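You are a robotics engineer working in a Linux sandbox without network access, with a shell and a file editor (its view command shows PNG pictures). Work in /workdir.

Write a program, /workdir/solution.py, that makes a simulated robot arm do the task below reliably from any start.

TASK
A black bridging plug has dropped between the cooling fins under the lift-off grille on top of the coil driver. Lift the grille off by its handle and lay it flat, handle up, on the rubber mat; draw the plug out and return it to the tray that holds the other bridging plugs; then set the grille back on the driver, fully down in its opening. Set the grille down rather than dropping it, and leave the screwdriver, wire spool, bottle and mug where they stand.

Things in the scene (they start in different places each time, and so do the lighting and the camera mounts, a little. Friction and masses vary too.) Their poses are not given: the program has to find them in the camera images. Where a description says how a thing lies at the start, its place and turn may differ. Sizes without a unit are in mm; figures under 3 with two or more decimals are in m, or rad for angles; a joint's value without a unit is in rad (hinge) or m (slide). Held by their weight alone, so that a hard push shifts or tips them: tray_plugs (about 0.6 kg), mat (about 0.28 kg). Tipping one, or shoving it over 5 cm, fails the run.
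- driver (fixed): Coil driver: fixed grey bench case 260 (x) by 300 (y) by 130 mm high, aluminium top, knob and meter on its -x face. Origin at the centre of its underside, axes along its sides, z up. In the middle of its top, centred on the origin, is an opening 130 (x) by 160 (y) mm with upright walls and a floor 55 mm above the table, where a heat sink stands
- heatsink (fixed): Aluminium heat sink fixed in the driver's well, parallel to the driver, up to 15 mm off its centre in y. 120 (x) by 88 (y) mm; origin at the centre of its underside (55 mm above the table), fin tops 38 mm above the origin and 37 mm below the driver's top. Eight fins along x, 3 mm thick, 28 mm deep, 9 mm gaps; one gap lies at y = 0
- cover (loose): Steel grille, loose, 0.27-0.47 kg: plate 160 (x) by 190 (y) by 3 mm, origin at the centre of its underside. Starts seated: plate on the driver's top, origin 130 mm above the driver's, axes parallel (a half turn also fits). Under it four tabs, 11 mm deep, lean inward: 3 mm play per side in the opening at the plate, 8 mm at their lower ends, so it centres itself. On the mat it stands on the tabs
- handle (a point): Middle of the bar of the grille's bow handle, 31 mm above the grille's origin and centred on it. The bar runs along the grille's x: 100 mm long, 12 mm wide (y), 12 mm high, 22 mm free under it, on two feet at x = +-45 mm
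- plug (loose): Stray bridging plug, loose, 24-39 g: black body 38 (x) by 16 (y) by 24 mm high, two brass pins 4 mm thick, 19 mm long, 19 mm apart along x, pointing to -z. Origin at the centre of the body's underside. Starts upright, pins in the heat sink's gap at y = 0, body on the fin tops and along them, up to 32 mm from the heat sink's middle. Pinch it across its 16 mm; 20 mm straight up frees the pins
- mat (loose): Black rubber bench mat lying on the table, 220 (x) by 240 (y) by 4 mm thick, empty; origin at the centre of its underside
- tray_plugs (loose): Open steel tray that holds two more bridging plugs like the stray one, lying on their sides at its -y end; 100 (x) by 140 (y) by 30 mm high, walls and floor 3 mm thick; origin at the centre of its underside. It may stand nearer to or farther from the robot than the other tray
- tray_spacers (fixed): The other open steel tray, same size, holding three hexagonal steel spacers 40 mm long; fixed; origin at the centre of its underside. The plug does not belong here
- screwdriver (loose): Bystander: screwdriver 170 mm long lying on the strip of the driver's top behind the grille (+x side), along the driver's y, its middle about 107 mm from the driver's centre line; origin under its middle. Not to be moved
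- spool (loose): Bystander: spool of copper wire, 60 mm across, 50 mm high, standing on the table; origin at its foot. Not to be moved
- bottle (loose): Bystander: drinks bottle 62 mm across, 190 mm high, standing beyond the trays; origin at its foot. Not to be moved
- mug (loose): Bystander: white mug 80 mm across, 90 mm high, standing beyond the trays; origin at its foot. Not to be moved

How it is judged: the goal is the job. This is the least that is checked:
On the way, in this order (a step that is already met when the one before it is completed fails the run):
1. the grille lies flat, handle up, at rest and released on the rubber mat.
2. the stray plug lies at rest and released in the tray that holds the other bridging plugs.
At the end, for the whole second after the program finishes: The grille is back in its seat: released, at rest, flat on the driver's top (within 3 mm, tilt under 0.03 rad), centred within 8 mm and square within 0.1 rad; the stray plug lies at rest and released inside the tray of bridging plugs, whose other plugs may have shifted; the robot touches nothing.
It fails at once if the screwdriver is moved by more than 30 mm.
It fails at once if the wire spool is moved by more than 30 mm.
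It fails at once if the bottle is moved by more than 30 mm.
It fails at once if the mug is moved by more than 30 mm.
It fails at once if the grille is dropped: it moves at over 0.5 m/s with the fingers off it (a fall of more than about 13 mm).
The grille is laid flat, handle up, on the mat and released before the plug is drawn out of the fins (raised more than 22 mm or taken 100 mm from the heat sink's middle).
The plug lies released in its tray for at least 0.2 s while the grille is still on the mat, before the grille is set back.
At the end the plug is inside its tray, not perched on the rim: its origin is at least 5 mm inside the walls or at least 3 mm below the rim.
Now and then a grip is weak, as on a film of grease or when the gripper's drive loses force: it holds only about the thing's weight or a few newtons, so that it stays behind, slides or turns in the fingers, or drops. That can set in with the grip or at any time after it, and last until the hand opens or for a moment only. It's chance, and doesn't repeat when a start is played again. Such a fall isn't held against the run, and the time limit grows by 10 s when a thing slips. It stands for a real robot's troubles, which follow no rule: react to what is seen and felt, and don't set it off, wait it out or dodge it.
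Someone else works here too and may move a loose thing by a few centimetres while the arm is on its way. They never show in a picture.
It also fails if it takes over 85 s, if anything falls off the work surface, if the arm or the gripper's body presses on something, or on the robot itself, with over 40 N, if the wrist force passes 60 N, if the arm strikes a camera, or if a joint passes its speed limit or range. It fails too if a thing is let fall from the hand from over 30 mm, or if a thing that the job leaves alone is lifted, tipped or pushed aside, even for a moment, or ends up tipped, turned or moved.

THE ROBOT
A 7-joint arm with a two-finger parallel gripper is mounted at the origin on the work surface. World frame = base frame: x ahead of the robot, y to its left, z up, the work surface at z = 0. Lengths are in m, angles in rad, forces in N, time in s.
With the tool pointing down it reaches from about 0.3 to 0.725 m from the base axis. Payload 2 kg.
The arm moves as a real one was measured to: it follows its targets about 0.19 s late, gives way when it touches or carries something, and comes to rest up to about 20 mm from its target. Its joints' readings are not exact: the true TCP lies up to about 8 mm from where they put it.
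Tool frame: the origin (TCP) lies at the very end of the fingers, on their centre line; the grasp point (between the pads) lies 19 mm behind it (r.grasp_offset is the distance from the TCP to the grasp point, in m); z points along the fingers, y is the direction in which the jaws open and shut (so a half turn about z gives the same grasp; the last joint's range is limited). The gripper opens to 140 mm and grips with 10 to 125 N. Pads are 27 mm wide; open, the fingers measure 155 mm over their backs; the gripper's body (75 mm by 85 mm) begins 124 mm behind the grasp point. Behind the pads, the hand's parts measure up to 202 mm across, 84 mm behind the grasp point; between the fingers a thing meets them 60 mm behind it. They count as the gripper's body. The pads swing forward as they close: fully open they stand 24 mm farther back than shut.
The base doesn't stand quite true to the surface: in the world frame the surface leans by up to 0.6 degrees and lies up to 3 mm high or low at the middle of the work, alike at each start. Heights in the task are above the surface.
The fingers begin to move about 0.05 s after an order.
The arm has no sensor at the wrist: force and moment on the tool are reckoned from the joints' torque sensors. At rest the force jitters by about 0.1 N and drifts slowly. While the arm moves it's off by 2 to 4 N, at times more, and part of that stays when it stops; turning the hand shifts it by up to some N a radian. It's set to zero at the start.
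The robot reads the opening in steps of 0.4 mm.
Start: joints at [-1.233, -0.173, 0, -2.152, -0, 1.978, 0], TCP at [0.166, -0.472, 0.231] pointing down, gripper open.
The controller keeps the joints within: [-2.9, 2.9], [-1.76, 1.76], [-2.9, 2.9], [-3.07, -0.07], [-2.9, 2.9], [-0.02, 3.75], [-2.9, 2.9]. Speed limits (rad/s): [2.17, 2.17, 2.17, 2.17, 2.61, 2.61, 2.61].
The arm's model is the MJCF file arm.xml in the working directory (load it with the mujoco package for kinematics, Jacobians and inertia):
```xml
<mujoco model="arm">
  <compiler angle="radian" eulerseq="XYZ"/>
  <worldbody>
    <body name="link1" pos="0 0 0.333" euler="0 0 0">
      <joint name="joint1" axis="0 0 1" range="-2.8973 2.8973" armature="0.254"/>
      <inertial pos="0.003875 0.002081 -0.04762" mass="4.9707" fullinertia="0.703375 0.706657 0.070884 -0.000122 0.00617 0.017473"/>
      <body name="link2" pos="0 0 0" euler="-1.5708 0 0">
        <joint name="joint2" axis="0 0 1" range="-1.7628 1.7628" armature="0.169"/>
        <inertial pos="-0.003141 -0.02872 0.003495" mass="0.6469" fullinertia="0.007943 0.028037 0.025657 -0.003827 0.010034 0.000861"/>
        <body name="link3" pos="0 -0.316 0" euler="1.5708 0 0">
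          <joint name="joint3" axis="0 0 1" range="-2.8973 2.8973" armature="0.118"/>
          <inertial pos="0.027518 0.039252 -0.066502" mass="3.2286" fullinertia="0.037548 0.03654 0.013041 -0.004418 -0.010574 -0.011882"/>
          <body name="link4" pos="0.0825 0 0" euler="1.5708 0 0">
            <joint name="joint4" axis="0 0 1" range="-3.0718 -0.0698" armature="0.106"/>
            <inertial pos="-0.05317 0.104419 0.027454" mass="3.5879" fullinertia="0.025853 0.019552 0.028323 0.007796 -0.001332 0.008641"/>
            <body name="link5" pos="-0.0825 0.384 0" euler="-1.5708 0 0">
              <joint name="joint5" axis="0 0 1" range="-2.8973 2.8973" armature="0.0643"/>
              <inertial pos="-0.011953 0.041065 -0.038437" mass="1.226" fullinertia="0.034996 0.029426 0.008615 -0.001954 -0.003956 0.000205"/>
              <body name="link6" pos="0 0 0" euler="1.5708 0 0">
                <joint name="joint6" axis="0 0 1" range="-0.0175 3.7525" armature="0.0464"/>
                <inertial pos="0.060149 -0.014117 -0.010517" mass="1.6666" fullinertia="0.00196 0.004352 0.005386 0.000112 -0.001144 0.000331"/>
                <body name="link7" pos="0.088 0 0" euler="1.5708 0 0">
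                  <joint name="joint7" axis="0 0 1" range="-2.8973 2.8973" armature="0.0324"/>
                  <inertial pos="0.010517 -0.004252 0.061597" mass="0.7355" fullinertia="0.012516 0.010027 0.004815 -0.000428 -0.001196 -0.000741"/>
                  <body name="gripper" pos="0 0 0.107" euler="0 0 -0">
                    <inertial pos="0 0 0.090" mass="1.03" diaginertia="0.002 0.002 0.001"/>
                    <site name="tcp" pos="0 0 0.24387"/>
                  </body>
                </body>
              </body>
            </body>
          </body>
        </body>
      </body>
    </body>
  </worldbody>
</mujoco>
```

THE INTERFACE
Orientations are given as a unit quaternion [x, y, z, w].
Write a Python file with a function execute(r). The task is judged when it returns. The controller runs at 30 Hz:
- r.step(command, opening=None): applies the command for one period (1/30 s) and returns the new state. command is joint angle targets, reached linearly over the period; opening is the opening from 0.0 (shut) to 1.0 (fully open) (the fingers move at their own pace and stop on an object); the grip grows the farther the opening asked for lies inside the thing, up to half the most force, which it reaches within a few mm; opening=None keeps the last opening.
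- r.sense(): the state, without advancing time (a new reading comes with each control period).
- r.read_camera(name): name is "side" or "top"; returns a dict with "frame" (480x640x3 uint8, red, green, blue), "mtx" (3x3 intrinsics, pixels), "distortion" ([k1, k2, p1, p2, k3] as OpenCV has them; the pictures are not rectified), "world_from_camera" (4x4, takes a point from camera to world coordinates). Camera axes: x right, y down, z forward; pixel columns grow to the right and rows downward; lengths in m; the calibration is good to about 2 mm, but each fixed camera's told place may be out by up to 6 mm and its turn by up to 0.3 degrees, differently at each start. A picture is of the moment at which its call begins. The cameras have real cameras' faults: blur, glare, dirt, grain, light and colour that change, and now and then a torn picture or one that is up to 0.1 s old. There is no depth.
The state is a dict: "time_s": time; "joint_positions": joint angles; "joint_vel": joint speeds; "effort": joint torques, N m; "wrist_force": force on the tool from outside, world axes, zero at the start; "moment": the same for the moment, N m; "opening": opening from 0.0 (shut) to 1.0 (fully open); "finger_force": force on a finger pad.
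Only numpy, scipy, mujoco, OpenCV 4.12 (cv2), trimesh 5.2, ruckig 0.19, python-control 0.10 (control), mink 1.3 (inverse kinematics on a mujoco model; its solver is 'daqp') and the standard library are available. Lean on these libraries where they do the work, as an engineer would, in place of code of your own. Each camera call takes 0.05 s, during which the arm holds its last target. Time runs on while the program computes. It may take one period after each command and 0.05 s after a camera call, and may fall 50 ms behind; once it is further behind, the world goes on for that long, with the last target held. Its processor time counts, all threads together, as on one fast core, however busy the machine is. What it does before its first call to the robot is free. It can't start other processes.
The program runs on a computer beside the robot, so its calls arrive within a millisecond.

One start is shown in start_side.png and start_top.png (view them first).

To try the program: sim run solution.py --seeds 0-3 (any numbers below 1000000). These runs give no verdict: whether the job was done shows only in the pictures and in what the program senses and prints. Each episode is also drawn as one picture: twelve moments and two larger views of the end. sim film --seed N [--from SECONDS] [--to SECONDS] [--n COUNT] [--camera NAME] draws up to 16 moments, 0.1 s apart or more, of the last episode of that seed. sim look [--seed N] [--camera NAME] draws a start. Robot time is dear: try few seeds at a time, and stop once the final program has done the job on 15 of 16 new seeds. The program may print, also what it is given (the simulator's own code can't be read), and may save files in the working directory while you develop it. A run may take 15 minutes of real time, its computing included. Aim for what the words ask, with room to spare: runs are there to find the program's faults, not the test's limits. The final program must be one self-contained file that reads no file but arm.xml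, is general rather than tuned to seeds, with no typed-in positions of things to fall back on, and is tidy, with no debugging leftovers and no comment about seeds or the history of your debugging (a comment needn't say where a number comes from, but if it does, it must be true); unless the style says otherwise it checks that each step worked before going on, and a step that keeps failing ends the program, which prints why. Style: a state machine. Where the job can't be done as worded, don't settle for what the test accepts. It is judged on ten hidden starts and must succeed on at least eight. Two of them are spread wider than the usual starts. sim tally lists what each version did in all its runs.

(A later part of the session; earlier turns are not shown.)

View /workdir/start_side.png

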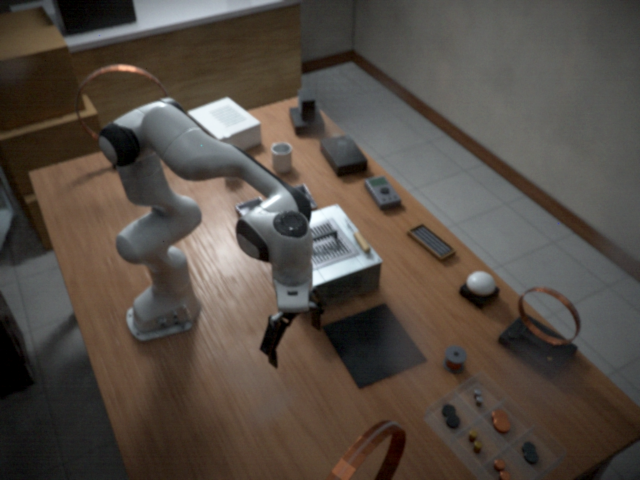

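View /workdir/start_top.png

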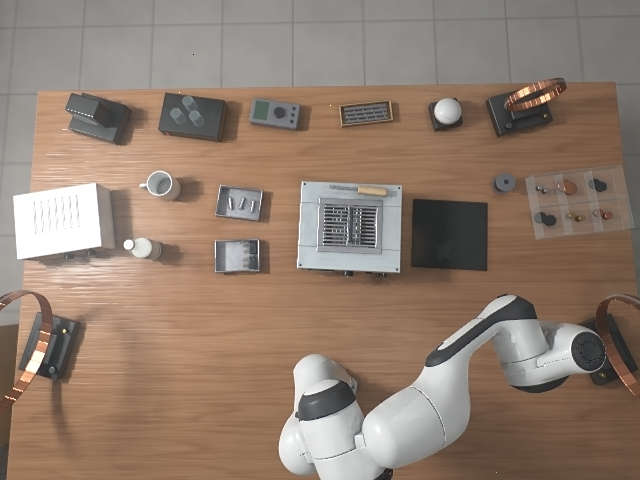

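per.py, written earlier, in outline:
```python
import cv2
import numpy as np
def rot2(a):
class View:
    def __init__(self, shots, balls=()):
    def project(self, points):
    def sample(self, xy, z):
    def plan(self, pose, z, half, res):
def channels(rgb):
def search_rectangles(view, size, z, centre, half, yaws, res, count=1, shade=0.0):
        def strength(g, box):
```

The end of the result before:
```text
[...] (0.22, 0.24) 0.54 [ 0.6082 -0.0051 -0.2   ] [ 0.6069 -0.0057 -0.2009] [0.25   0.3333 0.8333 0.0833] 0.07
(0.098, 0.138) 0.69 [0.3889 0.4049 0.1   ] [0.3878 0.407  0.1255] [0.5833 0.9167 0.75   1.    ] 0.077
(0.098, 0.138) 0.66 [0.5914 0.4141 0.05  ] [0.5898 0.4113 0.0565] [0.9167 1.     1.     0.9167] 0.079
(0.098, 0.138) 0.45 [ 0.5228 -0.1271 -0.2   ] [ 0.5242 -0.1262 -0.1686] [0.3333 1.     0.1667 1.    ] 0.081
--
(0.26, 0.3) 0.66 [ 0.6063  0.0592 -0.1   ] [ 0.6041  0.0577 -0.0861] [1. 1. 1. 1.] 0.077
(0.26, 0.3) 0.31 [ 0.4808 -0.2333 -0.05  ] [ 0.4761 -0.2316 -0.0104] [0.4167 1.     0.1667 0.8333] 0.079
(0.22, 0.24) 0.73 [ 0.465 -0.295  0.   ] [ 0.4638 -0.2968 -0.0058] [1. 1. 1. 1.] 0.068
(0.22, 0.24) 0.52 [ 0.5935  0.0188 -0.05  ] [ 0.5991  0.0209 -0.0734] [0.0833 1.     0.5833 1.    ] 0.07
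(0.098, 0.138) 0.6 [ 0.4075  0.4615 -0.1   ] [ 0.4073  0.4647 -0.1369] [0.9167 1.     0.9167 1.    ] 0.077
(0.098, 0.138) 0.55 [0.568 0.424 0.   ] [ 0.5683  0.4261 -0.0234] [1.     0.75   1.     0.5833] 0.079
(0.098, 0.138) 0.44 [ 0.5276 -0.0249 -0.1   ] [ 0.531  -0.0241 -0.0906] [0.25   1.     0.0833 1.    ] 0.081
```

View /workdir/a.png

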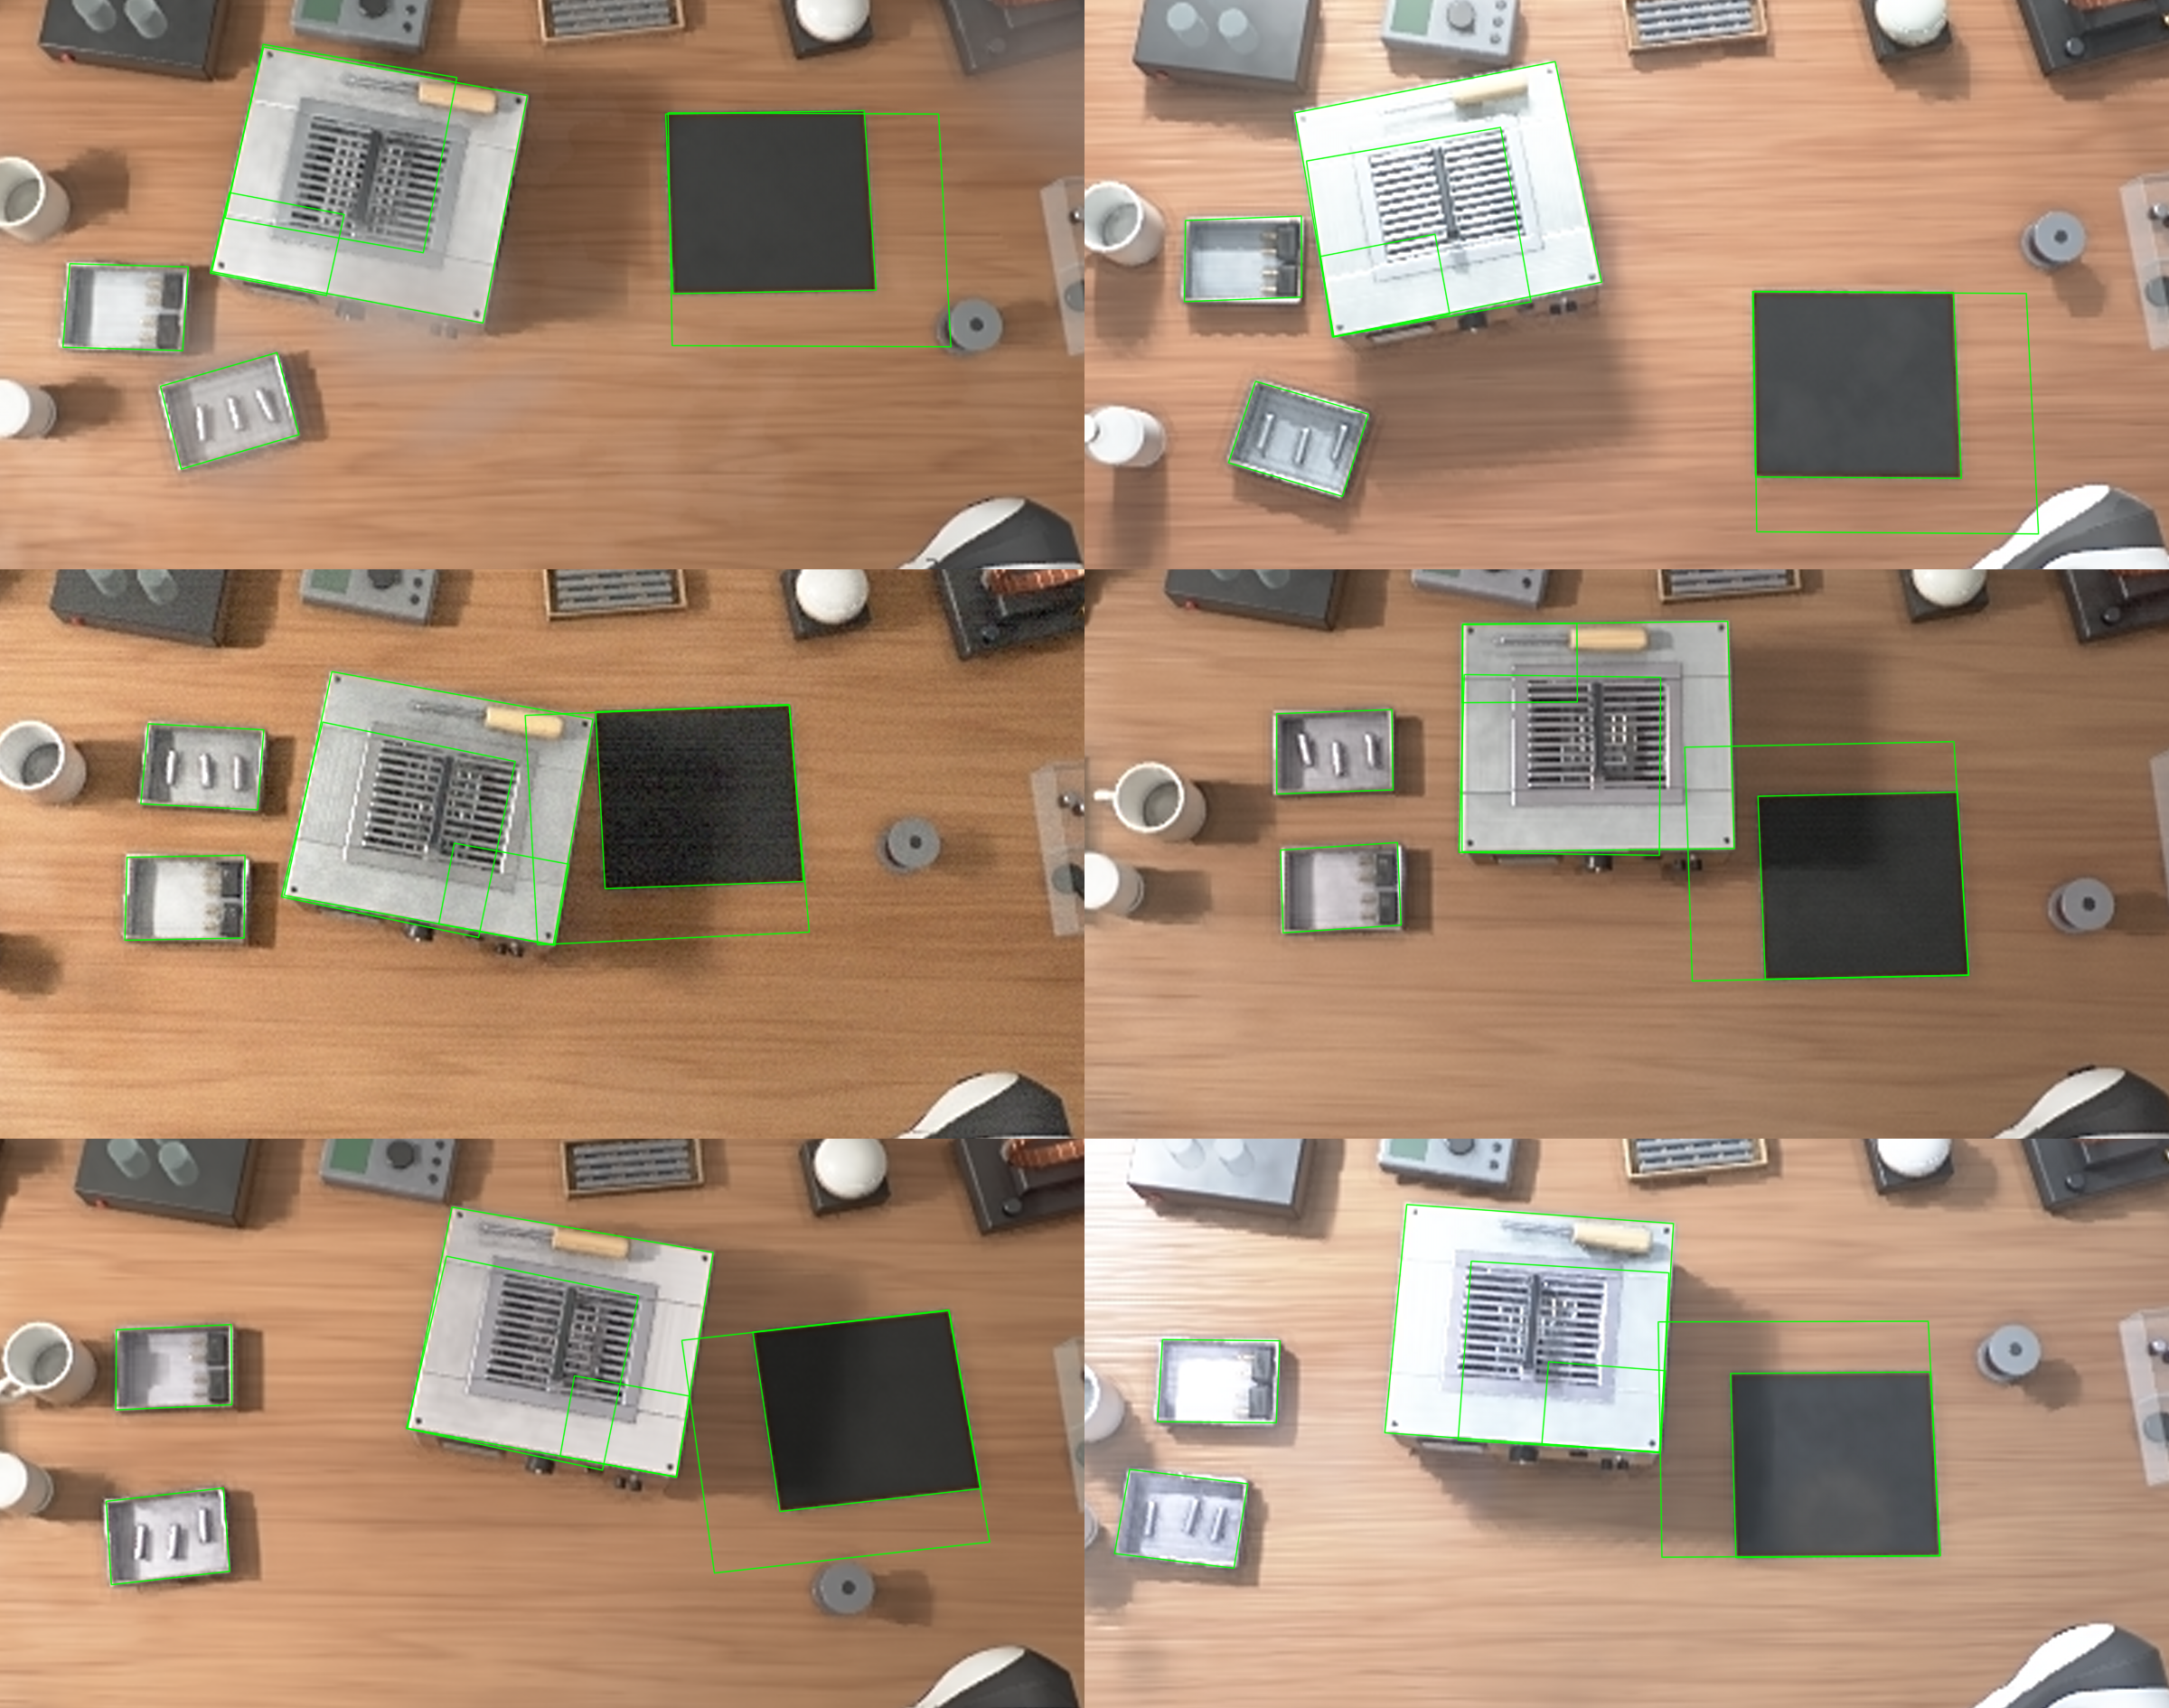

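```bash
cd /workdir; cat > kin.py <<'E'
import mujoco, numpy as np
from scipy.spatial.transform import Rotation
M=mujoco.MjModel.from_xml_path('arm.xml');Dd=mujoco.MjData(M)
def fk(q):
    Dd.qpos[:]=q;mujoco.mj_kinematics(M,Dd);mujoco.mj_comPos(M,Dd)
    J=np.zeros((6,7));mujoco.mj_jacSite(M,Dd,J[:3],J[3:],0)
    return Dd.site_xpos[0].copy(),Dd.site_xmat[0].reshape(3,3).copy(),J
def down(y): c,s=np.cos(y),np.sin(y);return np.array([[c,s,0],[s,-c,0],[0,0,-1.]])
def ik(p,R,q):
    q=q.copy()
    for i in range(6):
        a,b,J=fk(q);e=np.r_[p-a,Rotation.from_matrix(R@b.T).as_rotvec()]
        J[:,2]=0;q+=J.T@np.linalg.solve(J@J.T+1e-5*np.eye(6),e)
    return q
E
cat > ident.py <<'E'
import sys;sys.path.insert(0,'/workdir')
import numpy as np,pickle
from kin import *
from per import *
def execute(r):
    v=View([r.read_camera('top') for i in range(3)])
    d=search_rectangles(v,(.26,.3),.13,(.52,0),(.22,.58),np.arange(-.6,.61,.05),.005)[0][1]
    d,_=fit_rectangle(v,(.26,.3),.13,d)
    s=r.sense();S={'q':s['joint_positions'].copy()};p,R,_=fk(S['q']);S['p']=np.r_[p,np.arctan2(R[1,0],R[0,0])];L=[];ims=[]
    def go(t,T,o=None,hold=0.8,stop=None):
        a=S['p'].copy();t=np.array(t,float);n=int(T*30)
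        f0=r.sense()['wrist_force'][2]
        for i in range(n+int(hold*30)):
            u=min(1,(i+1)/n);u=u**3*(10-15*u+6*u*u) if stop is None else u
            S['p']=a+(t-a)*u;S['q']=ik(S['p'][:3],down(S['p'][3]),S['q'])
            s=r.step(S['q'],o);L.append(dict(s,cmd=S['q'].copy(),ref=S['p'].copy(),o=o))
            if stop and s['wrist_force'][2]-f0>stop:break
    go([.45,-.3,.25,0],1.6,0.5)
    go([*d[:2],.22,d[2]],1.5,0.0)
    for dl in ([.01,0,0,0],[0,.01,0,0],[0,-.02,0,0],[-.02,0,0,0]): go(S['p']+dl,.3,None,.6)
    t=d[:2]+rot2(d[2])@[-.02,.12]
    go([*t,.18,d[2]],1.,0.)
    ims.append([r.read_camera(c) for c in('top','side')])
    go([*t,.09,d[2]],3.,0.,0,15)
    go(S['p'],.1,None,.6)
    go([*t,.25,d[2]],1.,1.)
    go([.45,.36,.2,0],1.3,0.2)
    ims.append([r.read_camera(c) for c in('top','side')])
    go([.45,.36,.1,0],1.,0.2)
    ims.append([r.read_camera(c) for c in('top','side')])
    pickle.dump((L,ims),open('data/id.pkl','wb'))
E
sim run ident.py --seeds 3
cat > t2.py <<'E'
import pickle,matplotlib.pyplot as plt,cv2
from kin import *
L,ims=pickle.load(open('data/id.pkl','rb'))
g=lambda k:np.array([l[k] for l in L]);t=g('time_s')
P=np.array([fk(q)[0] for q in g('joint_positions')]);ref=g('ref')
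f,a=plt.subplots(6,1,figsize=(18,16),sharex=True)
a[0].plot(t,P);a[0].plot(t,ref[:,:3],'--')
a[1].plot(t[6:],(P[6:]-ref[:-6,:3])*1e3);a[2].plot(t[6:],g('joint_positions')[6:]-g('cmd')[:-6]);a[2].legend(range(1,8))
a[3].plot(t,g('wrist_force'));a[4].plot(t,g('opening'));a[5].plot(t,g('finger_force'))
for x in a:x.grid()
plt.tight_layout();plt.savefig('a.png')
cv2.imwrite('b.png',np.vstack([np.hstack([i[k]['frame'] for i in ims]) for k in (0,1)])[...,::-1])
E
python t2.py
```

View /workdir/a.png

View /workdir/b.png

```text
seed 3: ran (19.88 s)
  peaks (forces smoothed over 0.04 s; joint_speed as a share of its limit): {'wrist_N': 11.12, 'joint_speed': 0.37}; upsets: ['mat was moved 25 mm at 1.1 s']
seed 3 drawn, picture: /workdir/pics/film_7_3.png
1 run
```

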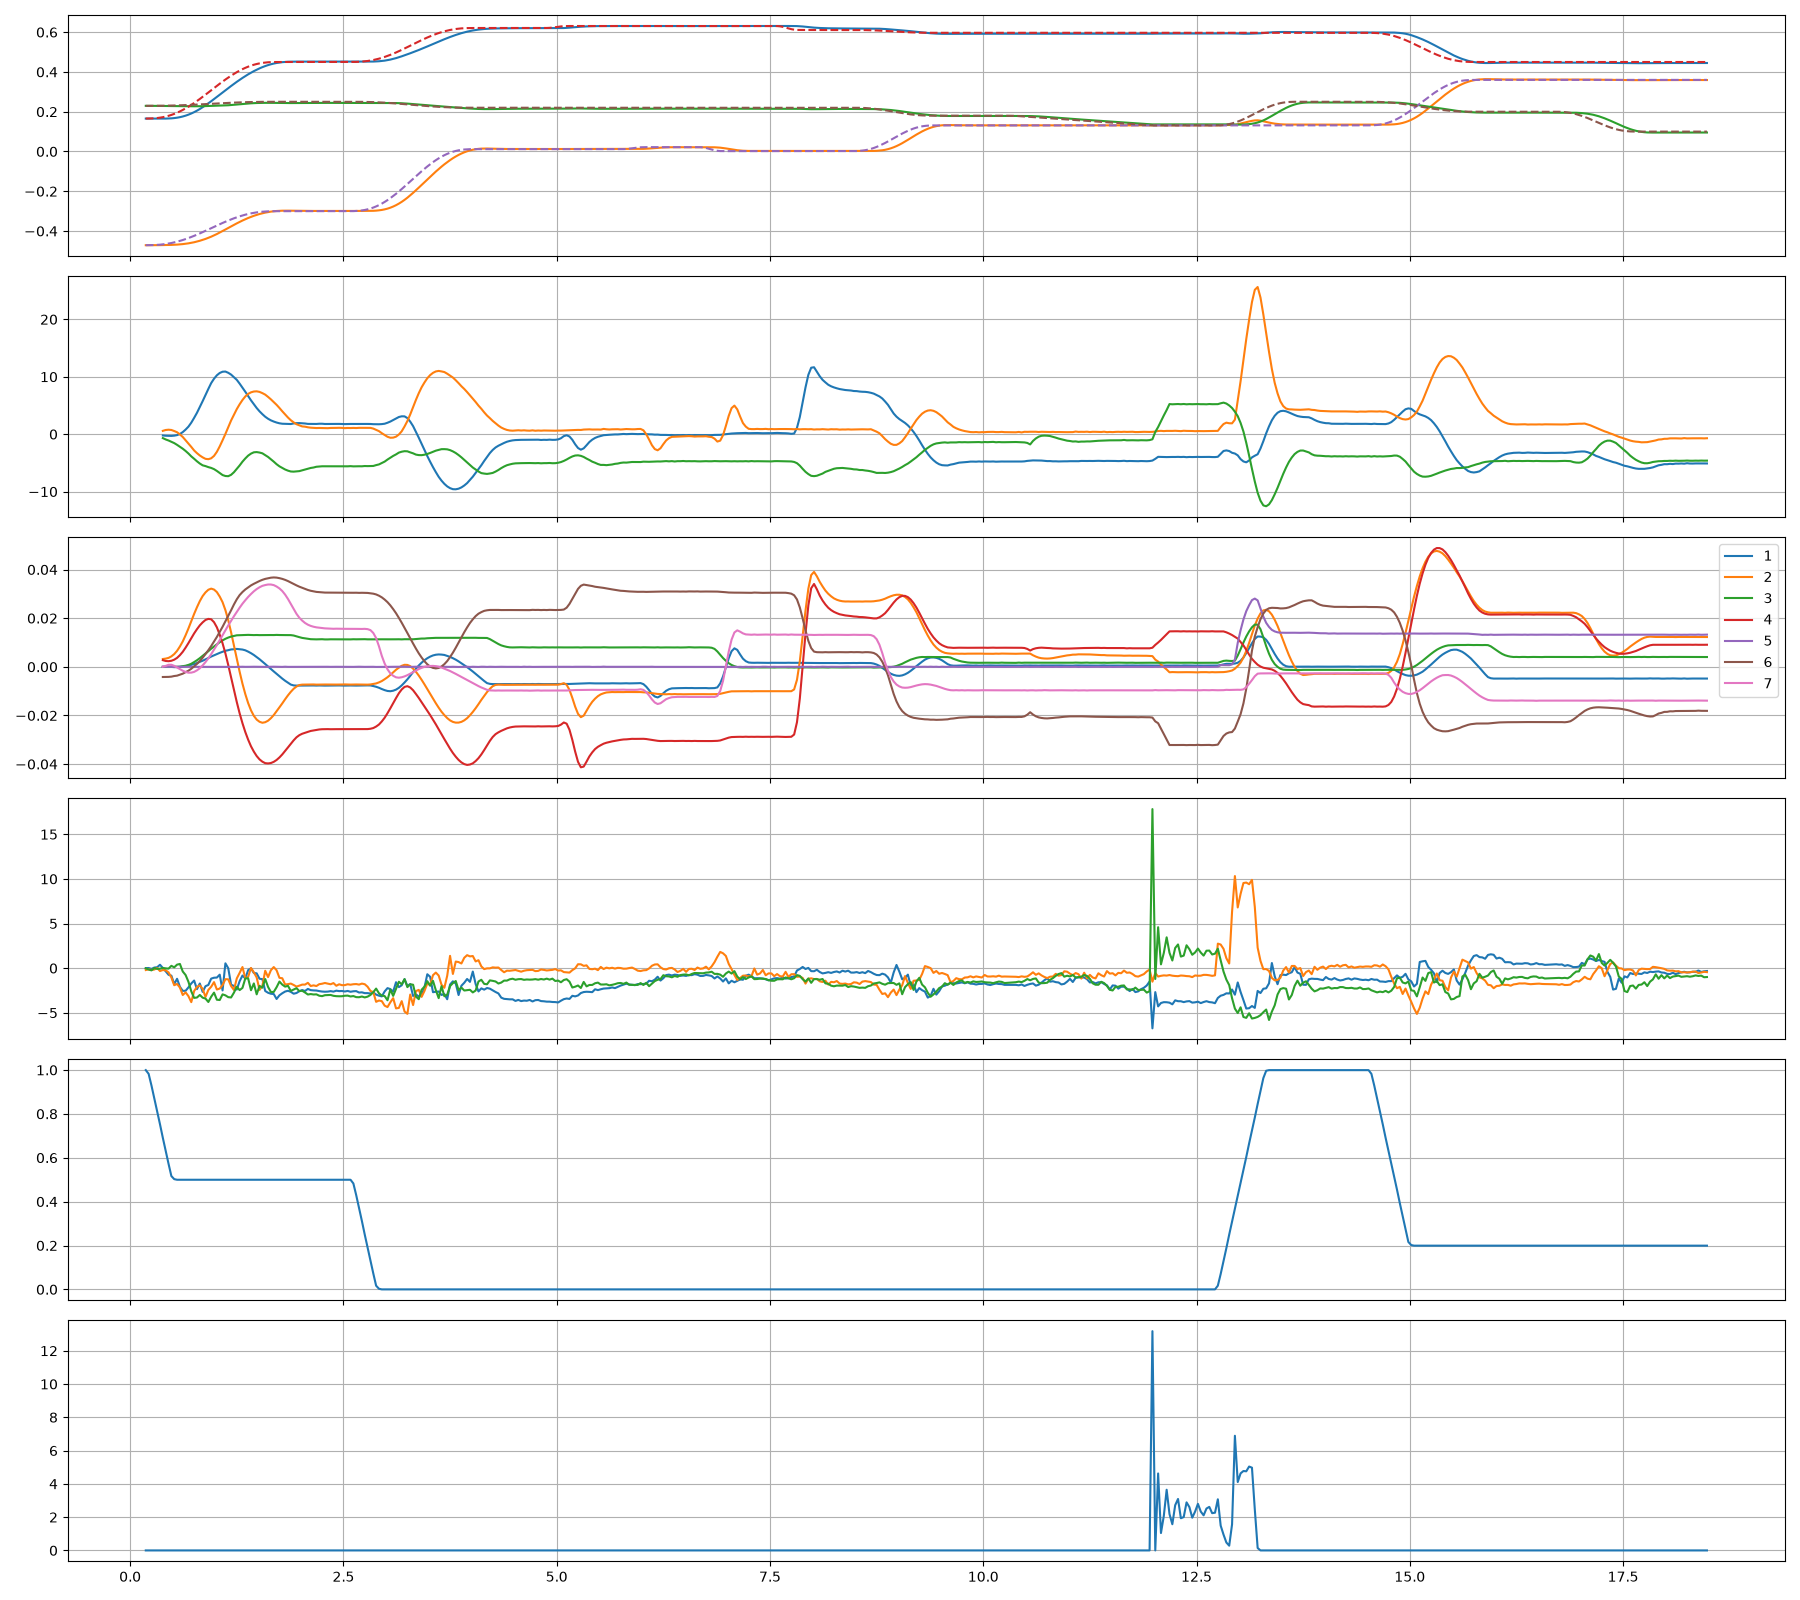

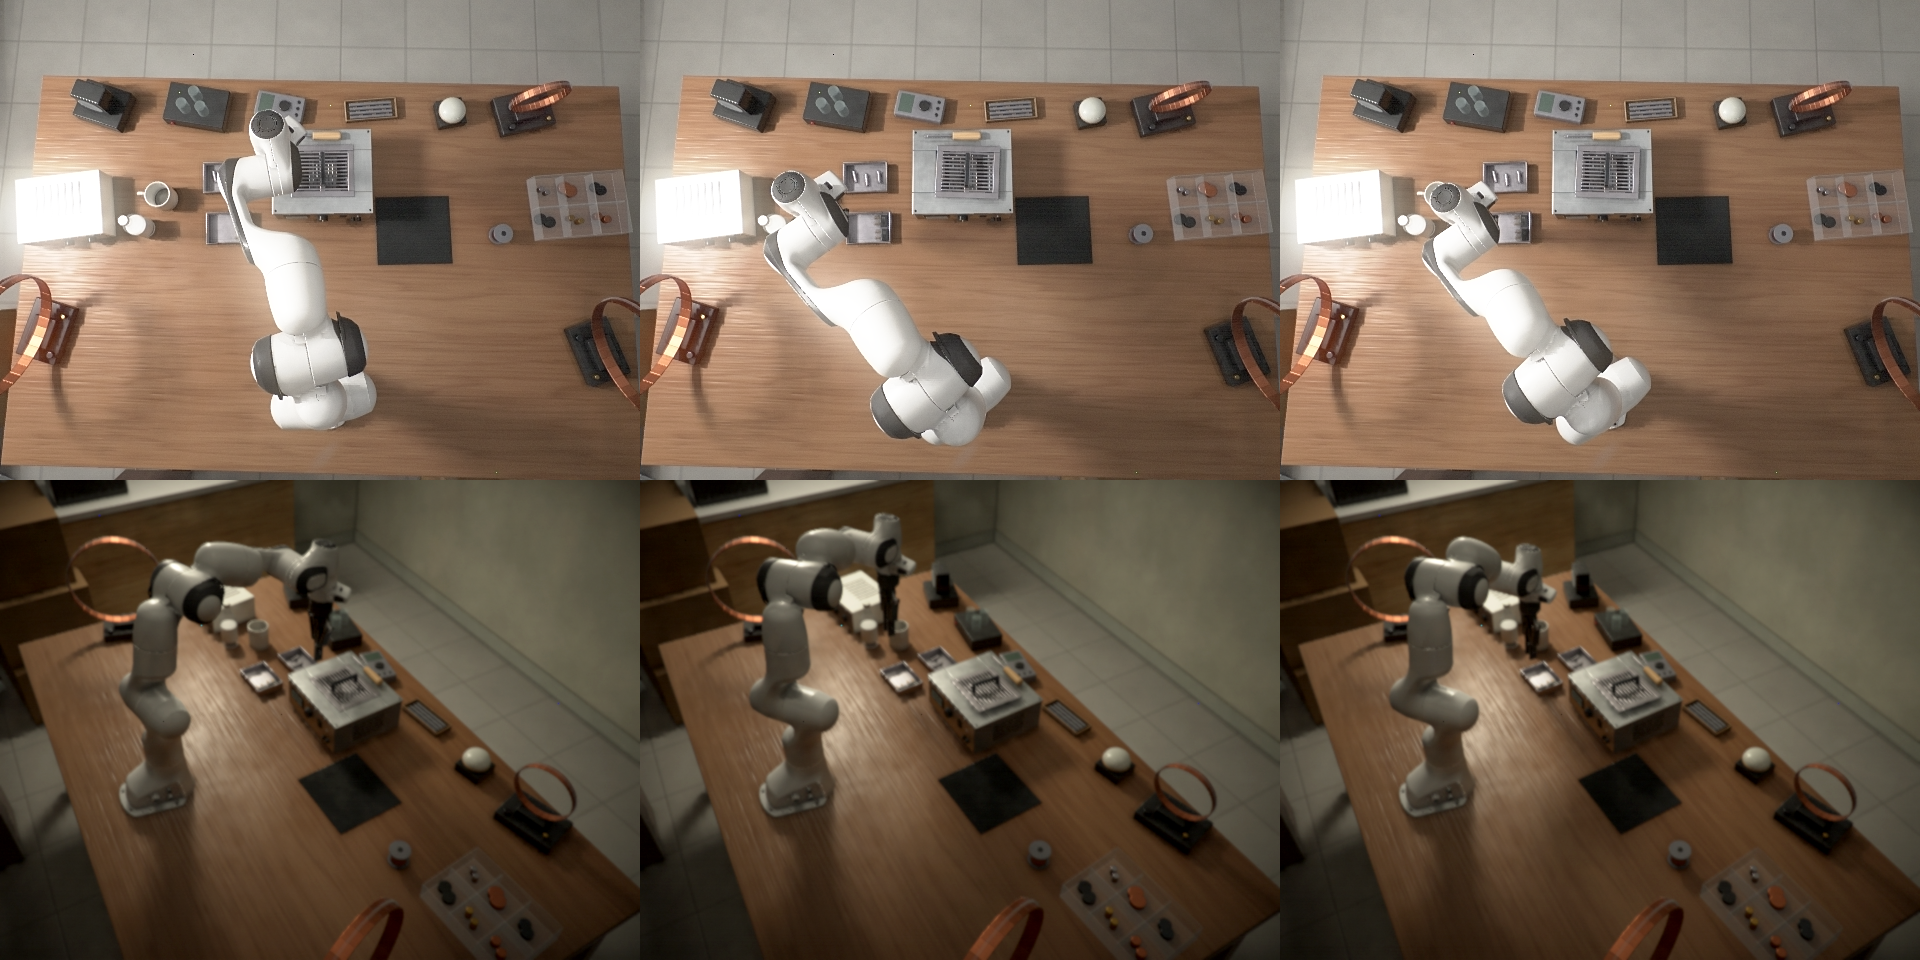

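```bash
cd /workdir; cat > fit.py <<'E'
import pickle
from kin import *
from scipy.optimize import least_squares
np.set_printoptions(precision=3,suppress=True,linewidth=150)
class Sim:
    def __init__(s,x,q0):
        s.m=mujoco.MjModel.from_xml_path('arm.xml');s.m.opt.gravity[:]=0;s.m.opt.timestep=1/240
        s.m.dof_solimp[:,:2]=.99;s.m.dof_solref[:,0]=.009
        s.d=mujoco.MjData(s.m);s.d.qpos[:]=q0;s.c=np.array(q0);x=np.exp(x)
        s.Kq=np.diag(x[:7]);s.m.dof_damping[:]=x[7:14];s.m.dof_frictionloss[:]=x[14:21]
        s.Kx=np.repeat(x[21:23],3);s.Dx=np.repeat(x[23:25],3);s.J=np.zeros((6,7));s.F=np.zeros(3)
        mujoco.mj_forward(s.m,s.d)
    def step(s,c):
        m,d,J=s.m,s.d,s.J
        for i in range(8):
            mujoco.mj_jacBody(m,d,J[:3],J[3:],8)
            e=s.c+(c-s.c)*(i+1)/8-d.qpos
            d.qfrc_applied[:]=s.Kq@e+J.T@(s.Kx*(J@e)-s.Dx*(J@d.qvel))
            d.xfrc_applied[8,:3]=s.F
            mujoco.mj_step(m,d)
        s.c=c.copy();return d.qpos.copy()
if __name__=='__main__':
    L,_=pickle.load(open('data/id.pkl','rb'));L=L[:350]
    Q=np.array([l['joint_positions'] for l in L]);C=np.array([l['cmd'] for l in L])
    x0=np.log([40,30,50,25,35,25,10,4,6,5,5,3,2,1,.5,.8,.5,.8,.4,.4,.3,750,15,37,2])
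    def res(x):
        s=Sim(x,Q[0]);return np.r_[(np.array([s.step(c) for c in C])-Q).ravel(),.004*(x-x0)]
    print(res(x0).std())
    o=least_squares(res,x0,diff_step=None,jac=lambda x:(lambda r:np.array([(res(x+.02*e)-r)/.02 for e in np.eye(25)]).T)(res(x)),max_nfev=15)
    print(np.exp(o.x),o.fun[:-25].reshape(-1,7).std(0));np.save('data/x.npy',o.x)
E
time python fit.py
```

```text
0.016888598287396472
[ 27.462  23.051  42.362   4.442  35.128  13.817   2.047   5.919   5.56   22.07    2.42    3.      1.292   0.374   0.709   0.416   0.481   0.341
   0.4     0.335   0.042 196.093   1.091  26.57    0.243] [0.002 0.004 0.002 0.003 0.    0.001 0.002]

real	0m12.247s
user	0m15.539s
sys	0m0.084s
```

```bash
cd /workdir; sed -i 's/mujoco.mj_jacBody(m,d,J\[:3\],J\[3:\],8)/mujoco.mj_jacSite(m,d,J[:3],J[3:],0)/; s/max_nfev=15/max_nfev=40/' fit.py; time python fit.py
```

```text
0.015898795470706658
[ 42.009  29.902  44.356  15.877  72.293  23.648   2.124   8.726   5.21   29.238   6.489   3.055   0.819   0.386   0.77    0.563   0.478   0.405
   1.285   0.745   0.042 152.101   1.028  19.083   0.235] [0.002 0.004 0.002 0.005 0.    0.002 0.002]

real	0m19.056s
user	0m24.221s
sys	0m0.069s
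```

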